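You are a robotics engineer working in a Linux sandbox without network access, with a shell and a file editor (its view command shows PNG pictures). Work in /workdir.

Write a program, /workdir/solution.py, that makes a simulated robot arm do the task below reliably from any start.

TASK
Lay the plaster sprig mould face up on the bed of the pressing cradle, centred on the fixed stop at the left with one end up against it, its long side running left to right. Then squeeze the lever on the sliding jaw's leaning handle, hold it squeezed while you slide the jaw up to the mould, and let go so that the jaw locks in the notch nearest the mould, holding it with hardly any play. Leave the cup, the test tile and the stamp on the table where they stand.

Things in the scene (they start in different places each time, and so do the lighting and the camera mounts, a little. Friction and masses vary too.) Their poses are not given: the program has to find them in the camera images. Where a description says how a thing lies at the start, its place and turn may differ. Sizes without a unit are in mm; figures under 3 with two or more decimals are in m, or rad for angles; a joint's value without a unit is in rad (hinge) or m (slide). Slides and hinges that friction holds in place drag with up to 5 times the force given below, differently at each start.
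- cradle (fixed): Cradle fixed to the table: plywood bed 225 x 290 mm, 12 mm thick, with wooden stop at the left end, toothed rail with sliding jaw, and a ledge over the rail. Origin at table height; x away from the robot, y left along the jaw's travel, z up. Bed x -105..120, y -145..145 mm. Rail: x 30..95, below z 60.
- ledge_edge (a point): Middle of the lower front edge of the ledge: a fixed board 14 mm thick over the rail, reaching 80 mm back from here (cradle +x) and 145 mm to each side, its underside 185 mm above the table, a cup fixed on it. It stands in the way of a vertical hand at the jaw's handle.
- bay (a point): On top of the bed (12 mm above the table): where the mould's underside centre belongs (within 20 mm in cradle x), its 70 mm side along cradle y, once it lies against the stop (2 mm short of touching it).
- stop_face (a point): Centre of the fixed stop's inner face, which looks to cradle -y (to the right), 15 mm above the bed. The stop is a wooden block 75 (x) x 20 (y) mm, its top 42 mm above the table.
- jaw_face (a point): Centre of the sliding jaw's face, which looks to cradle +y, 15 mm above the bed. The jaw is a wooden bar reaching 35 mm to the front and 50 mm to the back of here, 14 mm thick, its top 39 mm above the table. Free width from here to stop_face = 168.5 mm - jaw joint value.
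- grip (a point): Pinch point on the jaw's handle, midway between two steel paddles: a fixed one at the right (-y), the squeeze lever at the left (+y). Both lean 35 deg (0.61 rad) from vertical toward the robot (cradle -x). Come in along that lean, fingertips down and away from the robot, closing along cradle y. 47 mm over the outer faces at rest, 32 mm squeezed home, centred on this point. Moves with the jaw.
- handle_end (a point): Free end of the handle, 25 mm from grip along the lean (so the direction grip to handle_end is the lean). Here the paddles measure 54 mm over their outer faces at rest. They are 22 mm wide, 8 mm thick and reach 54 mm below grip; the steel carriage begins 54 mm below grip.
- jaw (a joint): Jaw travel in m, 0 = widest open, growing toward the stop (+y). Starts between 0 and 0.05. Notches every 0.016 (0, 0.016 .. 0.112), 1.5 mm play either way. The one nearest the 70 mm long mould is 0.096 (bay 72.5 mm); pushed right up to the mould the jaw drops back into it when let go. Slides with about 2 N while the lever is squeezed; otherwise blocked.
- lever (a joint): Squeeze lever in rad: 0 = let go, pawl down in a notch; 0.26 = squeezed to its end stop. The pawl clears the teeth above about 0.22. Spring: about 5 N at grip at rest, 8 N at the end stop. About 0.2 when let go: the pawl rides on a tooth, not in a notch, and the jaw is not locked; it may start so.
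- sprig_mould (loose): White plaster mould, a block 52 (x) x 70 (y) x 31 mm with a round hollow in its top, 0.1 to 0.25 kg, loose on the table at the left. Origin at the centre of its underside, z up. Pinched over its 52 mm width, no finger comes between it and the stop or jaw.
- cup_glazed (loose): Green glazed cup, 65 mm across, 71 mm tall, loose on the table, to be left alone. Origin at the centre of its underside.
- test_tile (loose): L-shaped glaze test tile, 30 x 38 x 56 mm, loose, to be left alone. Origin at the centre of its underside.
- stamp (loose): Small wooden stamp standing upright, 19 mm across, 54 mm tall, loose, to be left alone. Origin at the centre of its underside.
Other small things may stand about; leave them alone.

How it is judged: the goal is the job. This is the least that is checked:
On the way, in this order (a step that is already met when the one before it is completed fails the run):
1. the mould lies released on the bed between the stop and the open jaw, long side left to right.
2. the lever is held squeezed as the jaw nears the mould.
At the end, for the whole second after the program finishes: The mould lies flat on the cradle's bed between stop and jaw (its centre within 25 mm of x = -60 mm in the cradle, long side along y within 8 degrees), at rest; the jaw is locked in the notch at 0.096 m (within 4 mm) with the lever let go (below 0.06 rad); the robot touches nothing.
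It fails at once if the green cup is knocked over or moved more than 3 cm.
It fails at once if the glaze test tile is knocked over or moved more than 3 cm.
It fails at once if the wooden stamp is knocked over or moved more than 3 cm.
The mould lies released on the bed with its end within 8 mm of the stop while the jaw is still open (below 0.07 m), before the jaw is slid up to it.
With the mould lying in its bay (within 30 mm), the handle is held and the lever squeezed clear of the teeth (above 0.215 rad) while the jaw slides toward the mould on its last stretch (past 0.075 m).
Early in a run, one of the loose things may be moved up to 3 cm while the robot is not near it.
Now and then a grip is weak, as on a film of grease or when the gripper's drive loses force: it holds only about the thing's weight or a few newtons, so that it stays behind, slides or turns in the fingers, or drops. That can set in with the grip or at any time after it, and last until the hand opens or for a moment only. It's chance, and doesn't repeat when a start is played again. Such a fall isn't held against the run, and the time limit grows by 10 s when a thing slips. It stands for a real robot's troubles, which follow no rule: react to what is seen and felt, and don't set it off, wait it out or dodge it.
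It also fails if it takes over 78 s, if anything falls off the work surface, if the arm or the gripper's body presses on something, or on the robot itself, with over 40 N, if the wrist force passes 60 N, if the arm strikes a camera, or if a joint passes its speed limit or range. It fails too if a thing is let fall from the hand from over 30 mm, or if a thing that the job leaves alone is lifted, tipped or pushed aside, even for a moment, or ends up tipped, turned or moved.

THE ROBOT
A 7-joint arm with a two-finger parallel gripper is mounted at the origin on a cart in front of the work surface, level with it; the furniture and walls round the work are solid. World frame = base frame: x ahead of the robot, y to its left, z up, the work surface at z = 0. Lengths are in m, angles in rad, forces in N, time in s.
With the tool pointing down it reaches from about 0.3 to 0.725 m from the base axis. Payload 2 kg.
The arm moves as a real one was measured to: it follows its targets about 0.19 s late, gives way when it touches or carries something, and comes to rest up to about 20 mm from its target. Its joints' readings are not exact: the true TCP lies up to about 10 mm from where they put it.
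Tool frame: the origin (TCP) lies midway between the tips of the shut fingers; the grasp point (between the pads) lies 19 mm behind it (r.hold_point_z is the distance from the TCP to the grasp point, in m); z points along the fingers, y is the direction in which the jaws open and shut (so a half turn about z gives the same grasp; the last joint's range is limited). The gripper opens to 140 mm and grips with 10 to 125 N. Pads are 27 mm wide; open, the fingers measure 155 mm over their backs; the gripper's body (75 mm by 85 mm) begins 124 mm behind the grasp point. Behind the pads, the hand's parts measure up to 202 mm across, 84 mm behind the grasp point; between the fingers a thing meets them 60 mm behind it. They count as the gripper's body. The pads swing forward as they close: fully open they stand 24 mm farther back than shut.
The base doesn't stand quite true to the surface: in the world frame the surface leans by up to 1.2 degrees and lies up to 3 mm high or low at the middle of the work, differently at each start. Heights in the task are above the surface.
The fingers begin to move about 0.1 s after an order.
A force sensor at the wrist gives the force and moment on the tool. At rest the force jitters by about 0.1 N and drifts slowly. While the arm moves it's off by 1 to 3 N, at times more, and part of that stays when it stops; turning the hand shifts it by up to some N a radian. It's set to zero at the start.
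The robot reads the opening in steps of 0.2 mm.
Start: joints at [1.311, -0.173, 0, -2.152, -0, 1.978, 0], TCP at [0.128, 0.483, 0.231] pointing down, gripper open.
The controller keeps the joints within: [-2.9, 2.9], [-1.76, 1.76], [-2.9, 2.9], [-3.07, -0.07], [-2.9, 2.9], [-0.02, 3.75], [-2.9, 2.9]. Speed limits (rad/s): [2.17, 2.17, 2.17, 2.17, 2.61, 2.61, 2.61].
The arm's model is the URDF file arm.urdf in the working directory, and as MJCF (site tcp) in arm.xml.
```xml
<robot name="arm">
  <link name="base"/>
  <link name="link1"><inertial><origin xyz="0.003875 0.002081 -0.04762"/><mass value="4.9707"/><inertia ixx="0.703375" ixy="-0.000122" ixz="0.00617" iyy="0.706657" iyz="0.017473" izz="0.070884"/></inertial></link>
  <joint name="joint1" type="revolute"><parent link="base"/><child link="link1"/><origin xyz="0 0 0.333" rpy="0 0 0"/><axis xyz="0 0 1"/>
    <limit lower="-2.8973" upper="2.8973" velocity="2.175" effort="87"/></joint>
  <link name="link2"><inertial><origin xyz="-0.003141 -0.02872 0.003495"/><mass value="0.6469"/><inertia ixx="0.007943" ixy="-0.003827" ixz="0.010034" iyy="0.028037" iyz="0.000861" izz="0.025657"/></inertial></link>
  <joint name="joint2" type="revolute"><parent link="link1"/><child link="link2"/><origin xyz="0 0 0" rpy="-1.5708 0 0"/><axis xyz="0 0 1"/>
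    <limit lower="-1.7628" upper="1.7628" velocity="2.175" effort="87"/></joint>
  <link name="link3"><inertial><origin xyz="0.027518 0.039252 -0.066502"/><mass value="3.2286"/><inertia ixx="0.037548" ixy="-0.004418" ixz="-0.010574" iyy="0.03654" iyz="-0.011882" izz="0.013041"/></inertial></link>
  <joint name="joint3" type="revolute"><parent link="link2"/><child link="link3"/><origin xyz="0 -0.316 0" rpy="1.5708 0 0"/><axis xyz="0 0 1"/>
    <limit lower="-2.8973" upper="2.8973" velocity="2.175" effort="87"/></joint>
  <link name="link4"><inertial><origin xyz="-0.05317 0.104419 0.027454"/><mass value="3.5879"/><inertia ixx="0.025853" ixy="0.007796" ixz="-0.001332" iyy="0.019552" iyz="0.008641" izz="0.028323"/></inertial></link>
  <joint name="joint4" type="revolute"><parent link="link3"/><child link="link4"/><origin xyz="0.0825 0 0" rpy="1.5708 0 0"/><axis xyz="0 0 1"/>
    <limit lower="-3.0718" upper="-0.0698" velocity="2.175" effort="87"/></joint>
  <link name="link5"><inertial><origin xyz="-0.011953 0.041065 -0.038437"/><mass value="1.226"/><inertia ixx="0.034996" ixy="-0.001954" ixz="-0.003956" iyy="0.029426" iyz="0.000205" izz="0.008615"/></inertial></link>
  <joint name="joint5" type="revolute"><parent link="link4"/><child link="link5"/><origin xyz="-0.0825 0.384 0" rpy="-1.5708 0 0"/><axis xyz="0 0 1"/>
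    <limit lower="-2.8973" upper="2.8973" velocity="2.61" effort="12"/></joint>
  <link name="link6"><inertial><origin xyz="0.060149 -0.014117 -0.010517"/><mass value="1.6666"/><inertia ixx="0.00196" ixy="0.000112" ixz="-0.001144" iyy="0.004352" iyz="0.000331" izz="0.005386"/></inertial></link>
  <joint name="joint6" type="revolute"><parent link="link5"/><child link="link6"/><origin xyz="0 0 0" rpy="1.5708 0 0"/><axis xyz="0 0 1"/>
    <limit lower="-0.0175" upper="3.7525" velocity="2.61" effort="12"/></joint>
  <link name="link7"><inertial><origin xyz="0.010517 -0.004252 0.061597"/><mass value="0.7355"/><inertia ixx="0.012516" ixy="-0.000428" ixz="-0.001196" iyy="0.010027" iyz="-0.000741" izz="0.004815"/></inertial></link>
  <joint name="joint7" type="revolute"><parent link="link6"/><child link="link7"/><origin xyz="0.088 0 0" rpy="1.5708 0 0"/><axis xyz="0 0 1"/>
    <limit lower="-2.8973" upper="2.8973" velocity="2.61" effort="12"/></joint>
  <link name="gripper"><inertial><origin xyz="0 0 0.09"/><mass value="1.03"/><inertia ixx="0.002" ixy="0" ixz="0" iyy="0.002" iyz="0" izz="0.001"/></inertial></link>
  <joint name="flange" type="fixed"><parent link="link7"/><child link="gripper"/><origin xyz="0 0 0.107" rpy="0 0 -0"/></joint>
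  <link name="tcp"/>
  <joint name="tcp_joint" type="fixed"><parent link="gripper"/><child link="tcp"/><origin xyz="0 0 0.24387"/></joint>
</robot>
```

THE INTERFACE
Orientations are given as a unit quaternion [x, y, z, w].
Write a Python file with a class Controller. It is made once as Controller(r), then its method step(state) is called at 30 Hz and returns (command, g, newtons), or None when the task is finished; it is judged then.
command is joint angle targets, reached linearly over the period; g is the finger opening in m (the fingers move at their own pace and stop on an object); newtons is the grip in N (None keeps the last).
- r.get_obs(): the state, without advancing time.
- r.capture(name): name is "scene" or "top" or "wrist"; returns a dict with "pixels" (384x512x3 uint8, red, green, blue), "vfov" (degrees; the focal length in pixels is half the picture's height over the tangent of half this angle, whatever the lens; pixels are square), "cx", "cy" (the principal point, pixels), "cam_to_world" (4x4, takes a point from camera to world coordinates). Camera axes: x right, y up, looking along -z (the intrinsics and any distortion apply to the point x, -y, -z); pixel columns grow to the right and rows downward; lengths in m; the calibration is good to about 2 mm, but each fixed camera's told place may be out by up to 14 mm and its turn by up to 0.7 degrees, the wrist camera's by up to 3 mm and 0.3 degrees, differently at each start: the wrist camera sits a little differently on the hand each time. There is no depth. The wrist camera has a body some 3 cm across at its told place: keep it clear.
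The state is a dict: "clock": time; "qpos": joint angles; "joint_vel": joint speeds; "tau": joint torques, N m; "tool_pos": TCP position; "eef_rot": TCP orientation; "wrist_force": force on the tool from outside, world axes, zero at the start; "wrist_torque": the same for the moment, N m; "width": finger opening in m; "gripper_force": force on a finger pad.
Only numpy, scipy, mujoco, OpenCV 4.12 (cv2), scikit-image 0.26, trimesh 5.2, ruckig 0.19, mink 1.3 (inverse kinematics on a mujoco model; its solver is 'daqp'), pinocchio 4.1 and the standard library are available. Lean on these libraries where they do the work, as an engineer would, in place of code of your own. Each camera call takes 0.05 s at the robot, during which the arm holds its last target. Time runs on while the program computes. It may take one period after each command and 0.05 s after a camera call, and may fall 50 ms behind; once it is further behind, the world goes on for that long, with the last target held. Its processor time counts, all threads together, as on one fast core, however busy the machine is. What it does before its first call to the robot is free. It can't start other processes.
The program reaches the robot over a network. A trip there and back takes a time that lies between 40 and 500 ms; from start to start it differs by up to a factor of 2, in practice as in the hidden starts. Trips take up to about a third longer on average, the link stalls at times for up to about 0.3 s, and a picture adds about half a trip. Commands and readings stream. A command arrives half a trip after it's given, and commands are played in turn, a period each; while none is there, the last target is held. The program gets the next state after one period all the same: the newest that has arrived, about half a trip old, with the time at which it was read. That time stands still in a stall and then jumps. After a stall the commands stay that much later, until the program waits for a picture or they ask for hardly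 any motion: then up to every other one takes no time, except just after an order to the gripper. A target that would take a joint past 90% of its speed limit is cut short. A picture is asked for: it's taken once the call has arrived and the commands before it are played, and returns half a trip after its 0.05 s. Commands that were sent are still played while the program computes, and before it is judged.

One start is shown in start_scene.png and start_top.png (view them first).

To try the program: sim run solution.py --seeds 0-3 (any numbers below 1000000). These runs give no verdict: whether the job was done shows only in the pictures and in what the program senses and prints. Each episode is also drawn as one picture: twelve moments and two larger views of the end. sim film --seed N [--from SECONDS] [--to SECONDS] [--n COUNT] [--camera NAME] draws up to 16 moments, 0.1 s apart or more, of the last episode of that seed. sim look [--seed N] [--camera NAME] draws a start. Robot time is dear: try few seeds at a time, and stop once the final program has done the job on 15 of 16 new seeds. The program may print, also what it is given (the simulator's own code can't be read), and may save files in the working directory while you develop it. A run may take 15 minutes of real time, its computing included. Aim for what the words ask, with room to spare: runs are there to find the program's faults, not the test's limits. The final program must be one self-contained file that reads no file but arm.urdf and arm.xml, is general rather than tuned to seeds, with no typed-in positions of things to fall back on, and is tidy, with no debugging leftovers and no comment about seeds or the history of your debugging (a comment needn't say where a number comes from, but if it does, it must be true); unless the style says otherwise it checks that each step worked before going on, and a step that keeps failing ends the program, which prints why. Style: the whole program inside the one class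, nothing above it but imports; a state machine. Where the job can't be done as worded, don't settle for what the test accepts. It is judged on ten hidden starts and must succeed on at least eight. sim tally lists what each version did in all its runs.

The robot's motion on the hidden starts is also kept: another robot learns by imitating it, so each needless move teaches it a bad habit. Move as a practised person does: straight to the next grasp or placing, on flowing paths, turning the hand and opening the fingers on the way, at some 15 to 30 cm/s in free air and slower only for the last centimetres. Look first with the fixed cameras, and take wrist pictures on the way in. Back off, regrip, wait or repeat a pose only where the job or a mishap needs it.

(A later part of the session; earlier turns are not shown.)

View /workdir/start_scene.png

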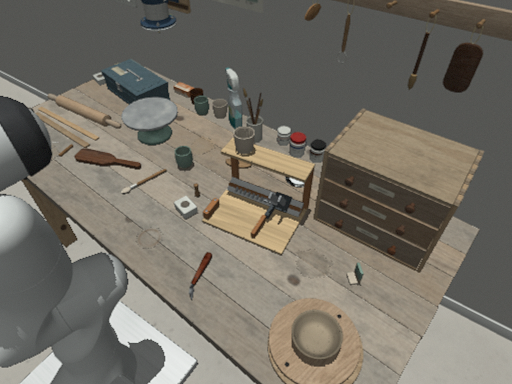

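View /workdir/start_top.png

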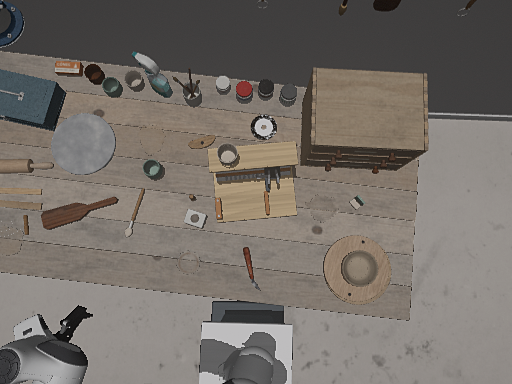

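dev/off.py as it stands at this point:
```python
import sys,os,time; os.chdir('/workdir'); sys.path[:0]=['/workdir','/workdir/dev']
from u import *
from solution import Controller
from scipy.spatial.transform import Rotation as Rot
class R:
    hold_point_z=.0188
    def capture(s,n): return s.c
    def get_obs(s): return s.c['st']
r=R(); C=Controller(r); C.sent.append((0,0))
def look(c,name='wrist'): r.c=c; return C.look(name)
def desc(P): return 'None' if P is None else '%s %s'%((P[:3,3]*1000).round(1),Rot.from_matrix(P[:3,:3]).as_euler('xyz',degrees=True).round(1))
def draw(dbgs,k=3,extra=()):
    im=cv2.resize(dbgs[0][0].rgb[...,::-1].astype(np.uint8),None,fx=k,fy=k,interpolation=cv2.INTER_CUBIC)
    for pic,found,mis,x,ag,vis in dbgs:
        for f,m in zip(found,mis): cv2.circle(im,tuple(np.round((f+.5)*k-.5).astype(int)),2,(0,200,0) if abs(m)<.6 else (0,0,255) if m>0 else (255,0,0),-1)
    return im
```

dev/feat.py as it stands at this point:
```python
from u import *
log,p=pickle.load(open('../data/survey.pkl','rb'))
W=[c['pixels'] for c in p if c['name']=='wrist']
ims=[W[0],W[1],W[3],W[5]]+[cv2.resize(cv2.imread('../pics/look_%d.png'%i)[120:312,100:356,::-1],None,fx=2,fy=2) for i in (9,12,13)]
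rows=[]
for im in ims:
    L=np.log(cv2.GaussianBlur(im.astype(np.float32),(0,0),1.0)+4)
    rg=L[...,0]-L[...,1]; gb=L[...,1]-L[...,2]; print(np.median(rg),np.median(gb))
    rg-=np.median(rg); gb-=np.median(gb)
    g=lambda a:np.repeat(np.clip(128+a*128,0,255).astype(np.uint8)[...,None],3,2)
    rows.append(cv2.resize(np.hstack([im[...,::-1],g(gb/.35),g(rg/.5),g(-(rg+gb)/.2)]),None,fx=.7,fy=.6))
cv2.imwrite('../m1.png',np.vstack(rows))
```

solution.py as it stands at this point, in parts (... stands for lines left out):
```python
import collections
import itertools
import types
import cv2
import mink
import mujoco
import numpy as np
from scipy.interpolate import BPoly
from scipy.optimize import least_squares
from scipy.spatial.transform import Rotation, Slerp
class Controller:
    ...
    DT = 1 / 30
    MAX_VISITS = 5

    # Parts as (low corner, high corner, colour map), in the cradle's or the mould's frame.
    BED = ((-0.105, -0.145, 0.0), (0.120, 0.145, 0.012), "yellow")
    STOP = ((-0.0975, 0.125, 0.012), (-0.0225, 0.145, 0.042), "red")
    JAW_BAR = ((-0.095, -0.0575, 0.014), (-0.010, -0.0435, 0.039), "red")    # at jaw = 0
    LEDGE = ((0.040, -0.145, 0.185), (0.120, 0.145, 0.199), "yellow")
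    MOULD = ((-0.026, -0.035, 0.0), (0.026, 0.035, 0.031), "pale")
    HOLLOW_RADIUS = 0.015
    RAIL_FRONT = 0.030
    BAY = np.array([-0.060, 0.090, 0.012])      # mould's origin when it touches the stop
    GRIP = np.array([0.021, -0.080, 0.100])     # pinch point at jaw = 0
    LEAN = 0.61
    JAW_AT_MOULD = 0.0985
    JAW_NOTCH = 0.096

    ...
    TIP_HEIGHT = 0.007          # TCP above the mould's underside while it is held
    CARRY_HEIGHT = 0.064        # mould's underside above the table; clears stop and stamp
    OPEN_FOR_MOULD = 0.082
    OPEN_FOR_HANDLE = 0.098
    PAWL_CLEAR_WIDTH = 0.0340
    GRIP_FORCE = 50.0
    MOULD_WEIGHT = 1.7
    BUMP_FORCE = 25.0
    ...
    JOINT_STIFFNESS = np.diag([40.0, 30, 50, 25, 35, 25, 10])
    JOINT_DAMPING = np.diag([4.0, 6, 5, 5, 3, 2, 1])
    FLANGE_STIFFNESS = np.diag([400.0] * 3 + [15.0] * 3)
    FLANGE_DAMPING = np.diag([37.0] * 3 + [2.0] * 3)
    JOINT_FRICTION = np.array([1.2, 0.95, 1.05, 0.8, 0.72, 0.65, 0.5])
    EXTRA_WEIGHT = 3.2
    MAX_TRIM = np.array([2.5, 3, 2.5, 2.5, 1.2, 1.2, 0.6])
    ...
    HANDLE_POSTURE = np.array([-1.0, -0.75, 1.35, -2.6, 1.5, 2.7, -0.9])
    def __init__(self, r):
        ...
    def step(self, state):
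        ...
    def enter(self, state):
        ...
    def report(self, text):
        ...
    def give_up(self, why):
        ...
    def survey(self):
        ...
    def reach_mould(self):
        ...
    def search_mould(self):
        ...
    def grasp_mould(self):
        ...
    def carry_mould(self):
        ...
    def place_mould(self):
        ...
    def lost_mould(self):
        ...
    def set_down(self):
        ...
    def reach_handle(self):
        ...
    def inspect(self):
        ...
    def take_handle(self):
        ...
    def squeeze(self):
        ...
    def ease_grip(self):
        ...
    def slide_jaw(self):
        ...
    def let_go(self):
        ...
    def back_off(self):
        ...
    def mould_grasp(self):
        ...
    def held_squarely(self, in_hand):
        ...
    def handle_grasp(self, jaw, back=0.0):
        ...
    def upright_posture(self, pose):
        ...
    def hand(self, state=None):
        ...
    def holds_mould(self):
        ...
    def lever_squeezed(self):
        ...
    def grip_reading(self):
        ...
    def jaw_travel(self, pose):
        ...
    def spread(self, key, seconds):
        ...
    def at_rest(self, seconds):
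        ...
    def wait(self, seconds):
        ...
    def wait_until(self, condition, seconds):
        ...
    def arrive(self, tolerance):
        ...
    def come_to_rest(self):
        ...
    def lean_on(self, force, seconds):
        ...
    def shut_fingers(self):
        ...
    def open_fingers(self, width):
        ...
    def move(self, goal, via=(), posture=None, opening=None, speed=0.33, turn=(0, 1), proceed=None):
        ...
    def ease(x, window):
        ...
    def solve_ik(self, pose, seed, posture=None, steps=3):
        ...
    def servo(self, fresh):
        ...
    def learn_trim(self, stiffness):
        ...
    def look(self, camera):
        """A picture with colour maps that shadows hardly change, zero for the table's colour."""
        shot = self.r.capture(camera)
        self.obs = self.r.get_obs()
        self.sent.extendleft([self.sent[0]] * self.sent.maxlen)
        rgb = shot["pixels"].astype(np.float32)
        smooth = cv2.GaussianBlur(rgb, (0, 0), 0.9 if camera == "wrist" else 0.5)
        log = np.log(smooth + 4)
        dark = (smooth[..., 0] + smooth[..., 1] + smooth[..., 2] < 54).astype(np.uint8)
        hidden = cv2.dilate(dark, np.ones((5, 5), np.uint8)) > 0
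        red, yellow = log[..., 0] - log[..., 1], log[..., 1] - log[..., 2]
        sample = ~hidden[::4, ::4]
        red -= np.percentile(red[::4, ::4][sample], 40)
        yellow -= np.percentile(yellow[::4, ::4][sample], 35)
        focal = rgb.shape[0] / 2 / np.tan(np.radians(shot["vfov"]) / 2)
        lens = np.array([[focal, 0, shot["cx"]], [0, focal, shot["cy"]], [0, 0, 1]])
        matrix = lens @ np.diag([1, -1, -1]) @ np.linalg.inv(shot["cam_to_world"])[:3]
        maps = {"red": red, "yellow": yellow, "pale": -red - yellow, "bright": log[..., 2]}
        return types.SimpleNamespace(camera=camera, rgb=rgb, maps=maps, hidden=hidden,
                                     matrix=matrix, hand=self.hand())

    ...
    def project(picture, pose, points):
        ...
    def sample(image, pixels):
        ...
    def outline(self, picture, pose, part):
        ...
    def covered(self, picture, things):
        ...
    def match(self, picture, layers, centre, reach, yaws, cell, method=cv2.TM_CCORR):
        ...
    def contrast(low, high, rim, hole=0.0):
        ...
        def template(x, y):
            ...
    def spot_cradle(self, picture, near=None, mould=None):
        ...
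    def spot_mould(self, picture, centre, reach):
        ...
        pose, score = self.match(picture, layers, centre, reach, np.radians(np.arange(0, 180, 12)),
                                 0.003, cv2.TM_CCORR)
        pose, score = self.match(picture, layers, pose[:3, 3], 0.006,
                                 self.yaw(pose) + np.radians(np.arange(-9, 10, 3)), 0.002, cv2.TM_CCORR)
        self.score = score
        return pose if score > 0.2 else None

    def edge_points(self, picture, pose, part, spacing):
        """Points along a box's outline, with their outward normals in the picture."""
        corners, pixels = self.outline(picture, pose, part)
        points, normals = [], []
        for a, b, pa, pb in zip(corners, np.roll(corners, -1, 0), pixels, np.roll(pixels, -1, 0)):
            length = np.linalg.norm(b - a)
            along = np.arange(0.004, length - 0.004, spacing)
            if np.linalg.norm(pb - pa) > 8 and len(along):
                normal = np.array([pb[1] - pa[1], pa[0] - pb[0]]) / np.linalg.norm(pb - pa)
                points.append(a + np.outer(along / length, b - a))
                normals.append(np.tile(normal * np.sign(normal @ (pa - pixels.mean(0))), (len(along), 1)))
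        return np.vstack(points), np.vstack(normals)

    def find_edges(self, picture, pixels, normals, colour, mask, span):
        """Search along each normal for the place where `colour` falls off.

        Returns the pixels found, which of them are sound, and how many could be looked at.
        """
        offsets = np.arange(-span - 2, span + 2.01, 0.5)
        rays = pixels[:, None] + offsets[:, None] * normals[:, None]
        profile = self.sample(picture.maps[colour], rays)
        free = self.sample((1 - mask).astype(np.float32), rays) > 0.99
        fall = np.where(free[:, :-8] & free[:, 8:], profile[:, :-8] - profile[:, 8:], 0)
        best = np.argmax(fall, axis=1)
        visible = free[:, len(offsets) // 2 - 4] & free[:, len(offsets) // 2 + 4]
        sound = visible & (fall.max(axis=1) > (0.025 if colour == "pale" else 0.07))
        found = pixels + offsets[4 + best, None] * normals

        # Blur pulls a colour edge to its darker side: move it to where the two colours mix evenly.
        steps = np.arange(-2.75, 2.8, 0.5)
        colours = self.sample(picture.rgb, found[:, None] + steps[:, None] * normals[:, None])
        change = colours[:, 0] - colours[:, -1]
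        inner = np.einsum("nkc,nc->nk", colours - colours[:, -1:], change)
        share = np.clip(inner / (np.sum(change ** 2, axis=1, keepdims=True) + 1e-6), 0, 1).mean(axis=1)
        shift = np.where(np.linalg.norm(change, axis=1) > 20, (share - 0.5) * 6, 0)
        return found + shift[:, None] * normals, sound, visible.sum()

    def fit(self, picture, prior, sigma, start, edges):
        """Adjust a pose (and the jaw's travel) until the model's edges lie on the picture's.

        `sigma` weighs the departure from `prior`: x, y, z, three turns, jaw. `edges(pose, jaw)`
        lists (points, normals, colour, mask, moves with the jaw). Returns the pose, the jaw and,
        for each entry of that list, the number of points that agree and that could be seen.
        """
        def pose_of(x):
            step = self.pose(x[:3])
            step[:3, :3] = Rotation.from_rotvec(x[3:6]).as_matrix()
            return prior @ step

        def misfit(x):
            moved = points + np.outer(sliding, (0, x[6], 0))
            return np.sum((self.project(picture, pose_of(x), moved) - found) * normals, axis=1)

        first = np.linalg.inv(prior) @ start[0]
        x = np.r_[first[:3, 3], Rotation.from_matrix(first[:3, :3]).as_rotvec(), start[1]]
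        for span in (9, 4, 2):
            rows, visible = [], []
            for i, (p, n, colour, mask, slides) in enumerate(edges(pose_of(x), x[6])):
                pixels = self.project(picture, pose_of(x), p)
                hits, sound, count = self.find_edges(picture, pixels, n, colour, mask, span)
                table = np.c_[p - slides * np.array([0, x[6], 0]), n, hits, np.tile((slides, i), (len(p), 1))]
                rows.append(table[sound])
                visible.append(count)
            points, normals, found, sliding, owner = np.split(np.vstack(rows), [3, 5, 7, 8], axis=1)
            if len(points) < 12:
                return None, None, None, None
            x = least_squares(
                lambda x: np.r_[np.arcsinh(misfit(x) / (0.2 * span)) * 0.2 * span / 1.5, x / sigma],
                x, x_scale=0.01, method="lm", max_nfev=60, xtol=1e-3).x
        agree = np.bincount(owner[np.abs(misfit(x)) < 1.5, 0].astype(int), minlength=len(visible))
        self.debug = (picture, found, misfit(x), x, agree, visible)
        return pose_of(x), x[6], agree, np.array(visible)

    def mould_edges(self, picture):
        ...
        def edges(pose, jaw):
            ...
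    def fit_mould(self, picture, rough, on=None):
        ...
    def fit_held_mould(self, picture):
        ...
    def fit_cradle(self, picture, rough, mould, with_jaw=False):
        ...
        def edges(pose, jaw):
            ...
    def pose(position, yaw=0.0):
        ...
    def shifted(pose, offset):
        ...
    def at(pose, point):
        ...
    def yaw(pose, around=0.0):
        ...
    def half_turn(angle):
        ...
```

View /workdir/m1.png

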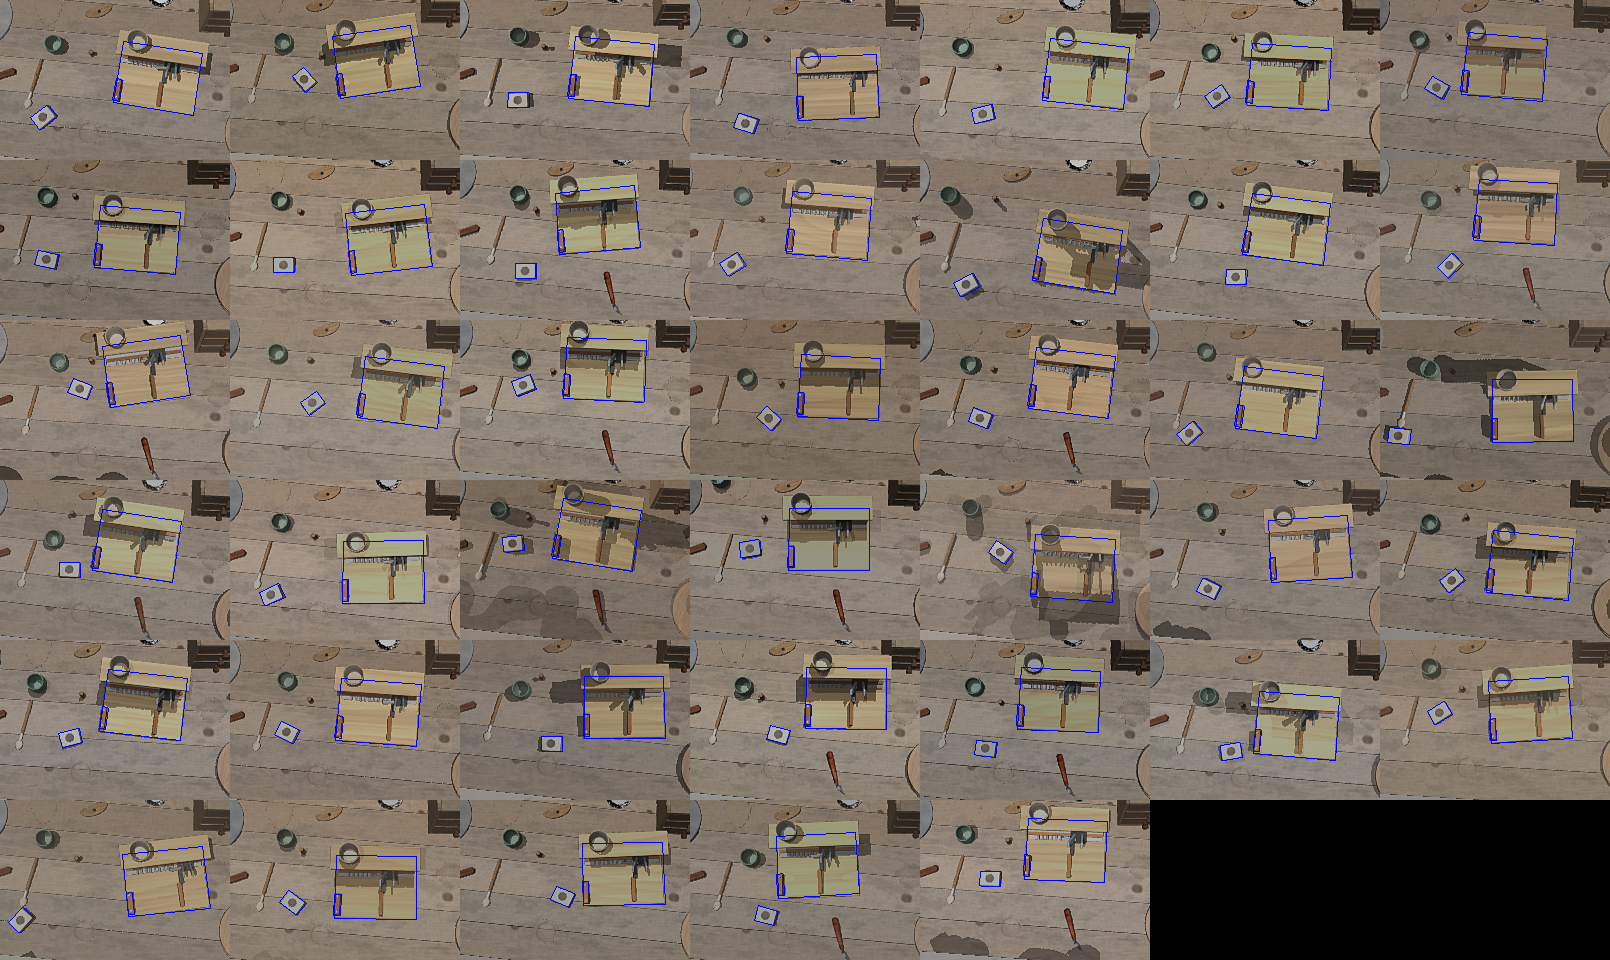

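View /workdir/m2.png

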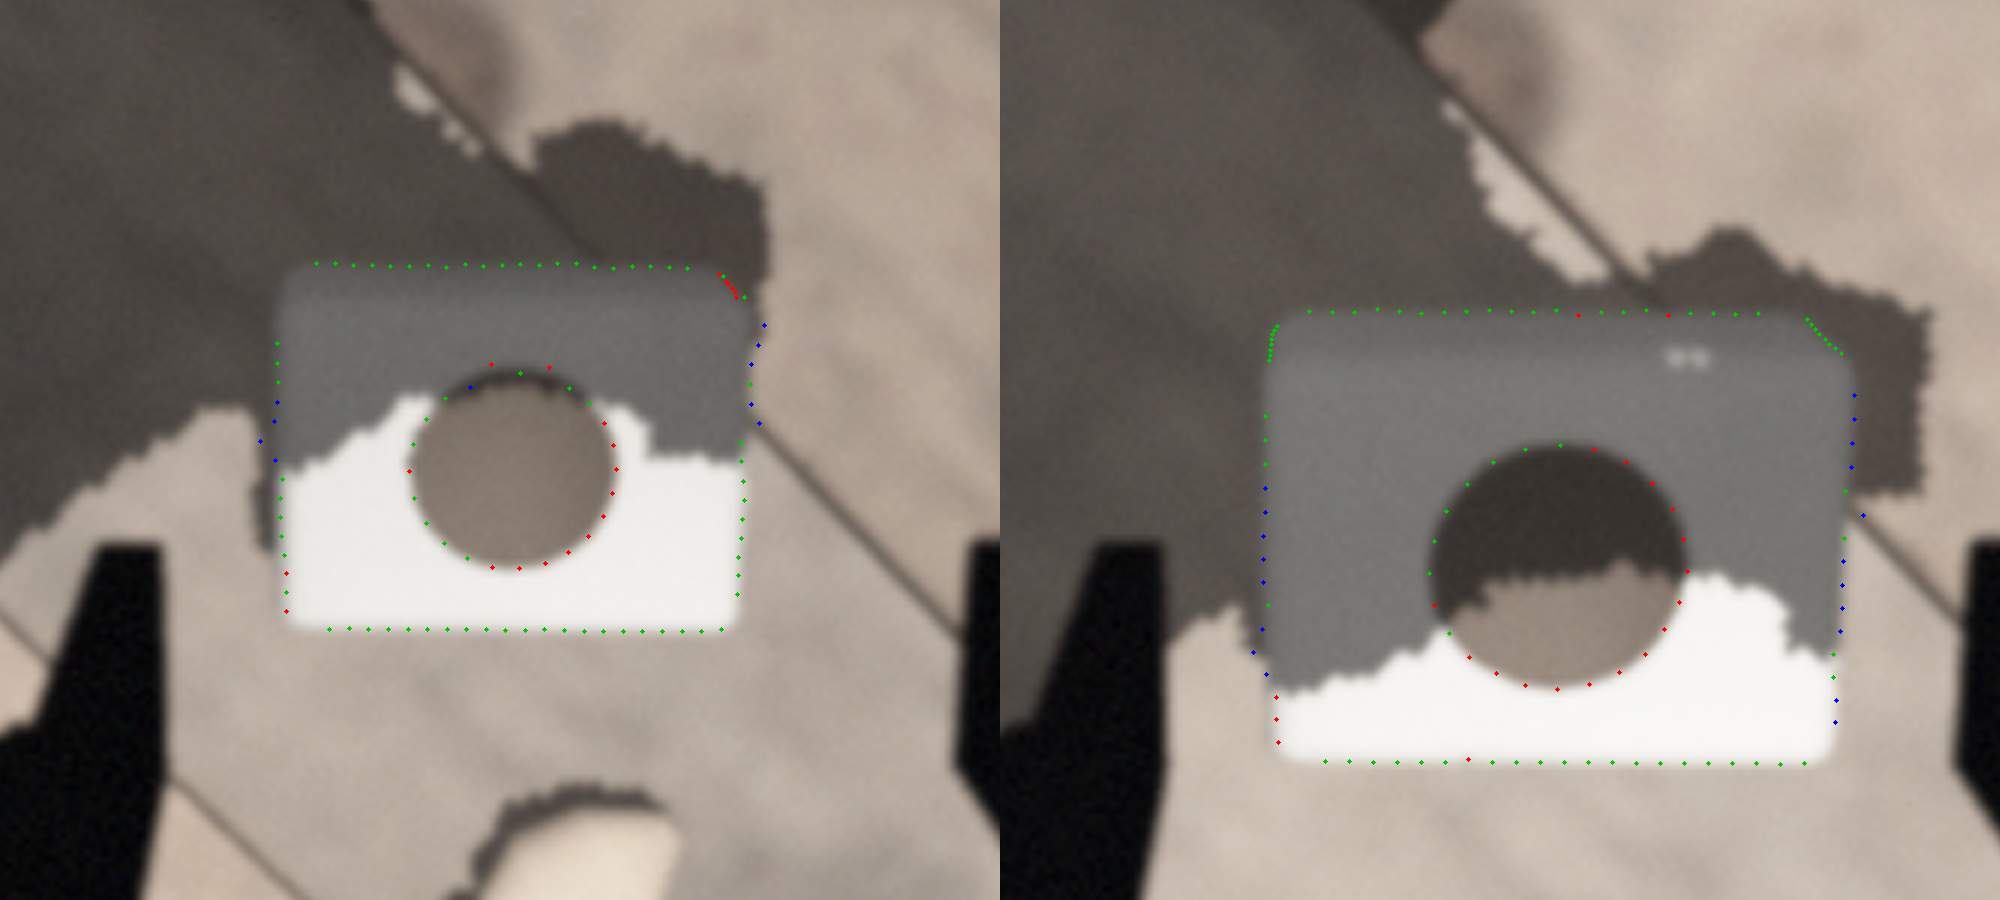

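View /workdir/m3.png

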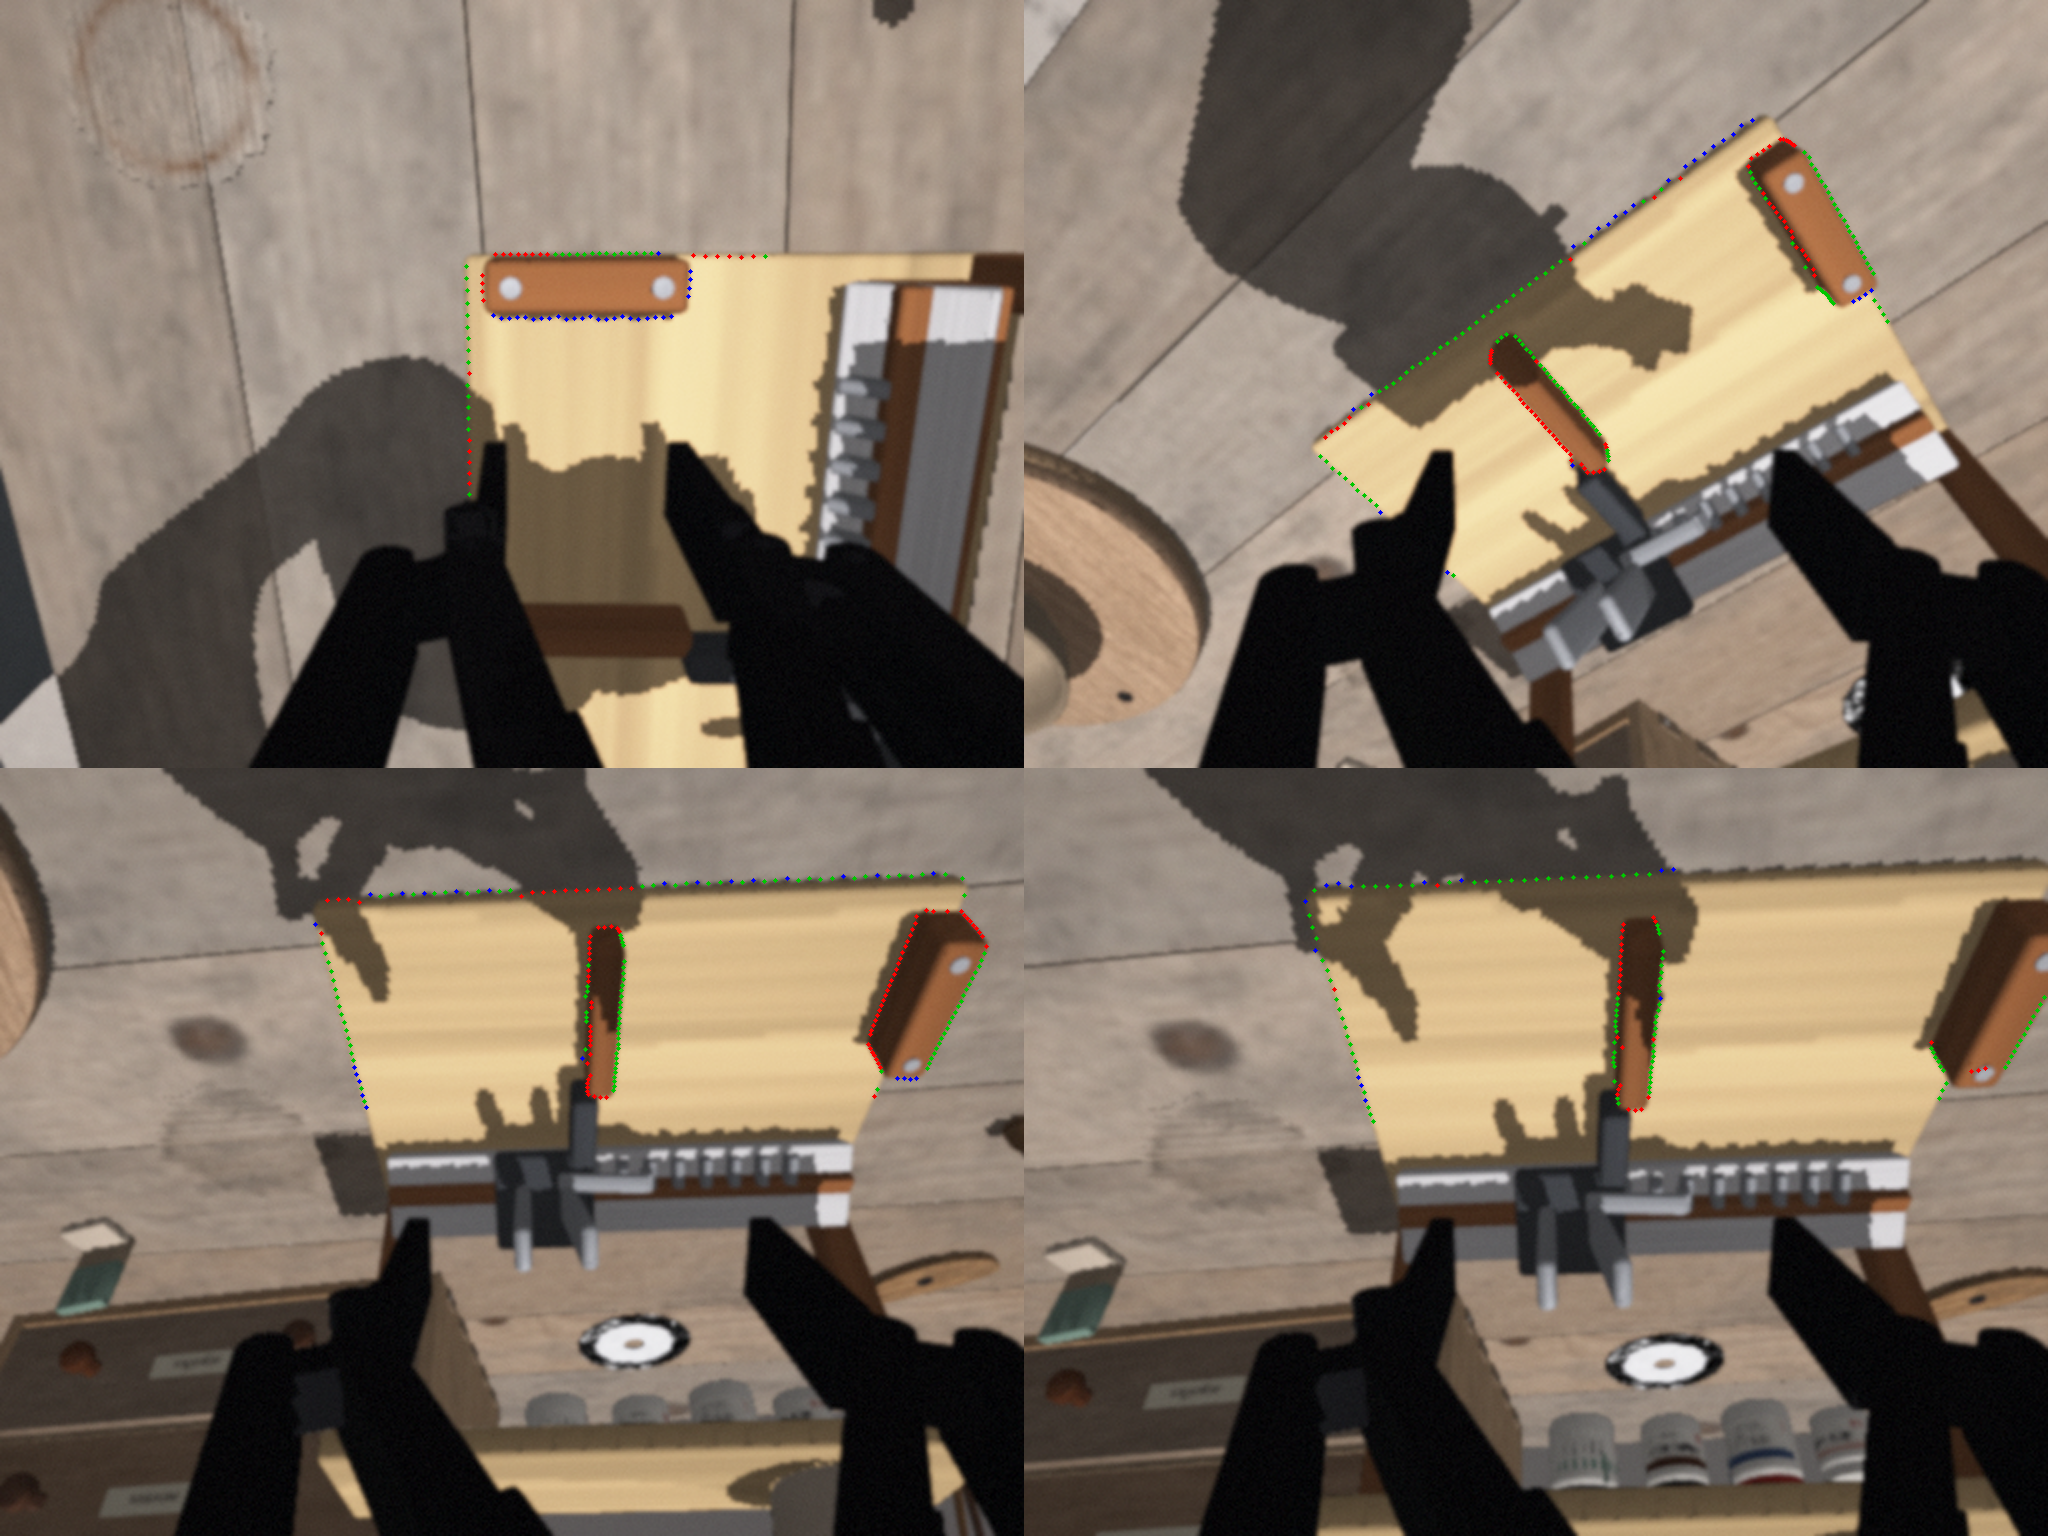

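```bash
cd /workdir; python - <<'E'
s=open('solution.py').read()
a=s.index('    def edge_points'); b=s.index('    def find_edges')
s=s[:a]+'''    def edge_points(self, picture, pose, part, spacing):
        """Points along the outline of a box with rounded edges, and their normals in the picture."""
        core = (np.add(part[0], self.ROUNDING), np.subtract(part[1], self.ROUNDING))
        corners, pixels = self.outline(picture, pose, core)
        eye = self.at(np.linalg.inv(pose), picture.eye)
        points, normals = [], []
        for a, b, pa, pb in zip(corners, np.roll(corners, -1, 0), pixels, np.roll(pixels, -1, 0)):
            length = np.linalg.norm(b - a)
            along = np.arange(0.002, length - 0.001, spacing)
            if np.linalg.norm(pb - pa) > 0.45 * length * picture.focal / np.linalg.norm(a - eye):
                outward = np.cross(b - a, a - eye)
                outward *= np.sign(outward @ (a - np.mean(core, axis=0))) / np.linalg.norm(outward)
                normal = np.array([pb[1] - pa[1], pa[0] - pb[0]])
                normal *= np.sign(normal @ (pa - pixels.mean(axis=0))) / np.linalg.norm(normal)
                points.append(a + np.outer(along / length, b - a) + self.ROUNDING * outward)
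                normals.append(np.tile(normal, (len(along), 1)))
        return np.vstack(points), np.vstack(normals)

'''+s[b:]
s=s.replace("    HOLLOW_RADIUS = 0.015\n","    ROUNDING = 0.002\n    HOLLOW_RADIUS = 0.0156\n")
s=s.replace("matrix=matrix, hand=self.hand())","matrix=matrix, focal=focal, eye=shot[\"cam_to_world\"][:3, 3],\n                                     hand=self.hand())")
a=s.index('            x = least_squares('); b=s.index('        agree = np.bincount')
s=s[:a]+'''            x = x + least_squares(cost, np.zeros(7), x_scale=0.01, method="lm", ftol=1e-3,
                                  args=(0.2 * span,)).x
'''+s[b:]
s=s.replace('''        first = np.linalg.inv(prior)''','''        def cost(change, scatter):
            return np.r_[np.arcsinh(misfit(x + change) / scatter) * scatter / 1.5, (x + change) / sigma]

        first = np.linalg.inv(prior)''')
open('solution.py','w').write(s)
E
cat > dev/cal.py <<'E'
from off import *
from scipy.optimize import least_squares
log,p=pickle.load(open('data/survey.pkl','rb'))
W=[c for c in p if c['name']=='wrist']; ids=[3,4,5,6,7]
pics=[look(W[i]) for i in ids]; cr=C.pose((.546,-.033,.001),-.138)
P0=[C.fit_cradle(pc,C.spot_cradle(pc,cr) if i==3 else cr,None,i>3)[0] for i,pc in zip(ids,pics)]; P0=[cr if x is None else x for x in P0]
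def parts(g):
    return [C.BED,((g[0]-.0375,g[1],.012),(g[0]+.0375,g[1]+.02,.042),'red'),((g[2]-.035,g[3]-.014,g[4]),(g[2]+.05,g[3],.039),'red')]
def po(i,x):
    s=C.pose(x[:3]); s[:3,:3]=Rot.from_rotvec(x[3:]).as_matrix(); return P0[i]@s
X=np.r_[-.06,.125,-.06,-.0075,.014,.002,np.zeros(6*len(ids))]
O={0:[(765,432),(995,432),None,None],1:[(1155,274),(1241,426),(803,972),(887,927)],2:[(1440,296),(1368,446),(785,723),(883,719)],4:[(1377,709),None,(850,833),(924,860)],
 3:[None,None,((190+(1087-800+.5)/4)*3-.5,(140+(476+.5)/4)*3-.5),((190+(1237-800+.5)/4)*3-.5,(140+(472+.5)/4)*3-.5)]}
X=np.r_[X,-.086,.136,.043,-.03,.136,.043,.007,-.056,.12,.007,-.025,.12]
for it in range(5):
    C.ROUNDING=X[5]; data=[]
    for i,pc in enumerate(pics):
        P=po(i,X[6+6*i:12+6*i]); pr=parts(X)
        for k,pt in enumerate(pr):
            pts,n=C.edge_points(pc,P,pt,.003)
            if k==0: ok=pts[:,0]<.02; pts,n=pts[ok],n[ok]
            f,snd,_=C.find_edges(pc,C.project(pc,P,pts),n,pt[2],C.covered(pc,[(P,pr[1])] if k==0 else []),5 if it<2 else 3)
            lo,hi=np.array(pt[0])+X[5],np.array(pt[1])-X[5]; cl=np.clip(pts,lo,hi); out=(pts-cl)/X[5]; u=(cl-lo)/(hi-lo)
            data.append((i,k,u[snd],out[snd],n[snd],f[snd]))
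    def res(x):
        r=[]; pr=parts(x)
        for i,k,u,out,n,f in data:
            lo,hi=np.array(pr[k][0])+x[5],np.array(pr[k][1])-x[5]
            r+=list(((C.project(pics[i],po(i,x[6+6*i:12+6*i]),lo+u*(hi-lo)+out*x[5])-f)*n).sum(1))
        for i,l in O.items():
            for k,uv in enumerate(l):
                if uv: r+=list(3*(C.project(pics[i],po(i,x[6+6*i:12+6*i]),x[-12:].reshape(4,3)[k:k+1])[0]-((np.array(uv)+.5)/3-.5)))
        for i in range(len(ids)): r+=list(Rot.from_matrix(po(i,x[6+6*i:12+6*i])[:3,:3]).as_rotvec()[:2]/.006)
        return np.array(r)
    s=least_squares(res,X,x_scale=.001,loss='soft_l1',f_scale=.5); X=s.x; print(X[:6]*1000,X[-12:]*1000,np.median(np.abs(s.fun)))
for i in range(len(ids)): print(desc(po(i,X[6+6*i:12+6*i])))
E
cd dev; python cal.py
```

```text
[-56.337  126.2357 -59.8161  -6.6688  16.1526   3.042 ] [-83.9984 136.6682  42.6295 -28.9628 136.0759  42.7285   7.577  -54.866  119.9141   7.7865 -24.4666 119.4469] 0.32050877420778817
[-56.3357 126.2171 -59.8011  -6.7503  16.1926   2.9674] [-84.0608 136.6409  42.71   -29.0775 135.9999  42.8696   7.4018 -55.0255 119.9799   7.5989 -24.6145 119.5567] 0.31150184406255577
[-56.4008 126.2027 -59.7966  -6.693   16.2047   2.9561] [-84.1315 136.6197  42.7084 -29.1621 135.9689  42.9045   7.3603 -54.9182 120.0023   7.5745 -24.5135 119.5566] 0.3183471051420977
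[-56.3812 126.2001 -59.8038  -6.7189  16.1949   2.9605] [-84.0826 136.6218  42.6478 -29.1256 135.9702  42.8849   7.4097 -54.9558 119.9804   7.6144 -24.5512 119.5331] 0.3199764271115974
[-56.3823 126.2047 -59.7776  -6.7203  16.1828   2.9572] [-84.0982 136.6283  42.6931 -29.1283 135.9752  42.8927   7.3805 -54.9552 119.989    7.5979 -24.551  119.5444] 0.31489455358420054
[546.3 -36.1   4.7] [ 1.2 -1.7 -7.7]
[547.2 -34.1   4.7] [-0.1 -0.2 -7.5]
[544.5 -30.2   3.1] [ 0.3 -0.  -7.5]
[544.5 -28.9   3.3] [ 0.3  0.  -7.3]
[539.6 -32.9   1.9] [-0.2  0.  -7.8]
```

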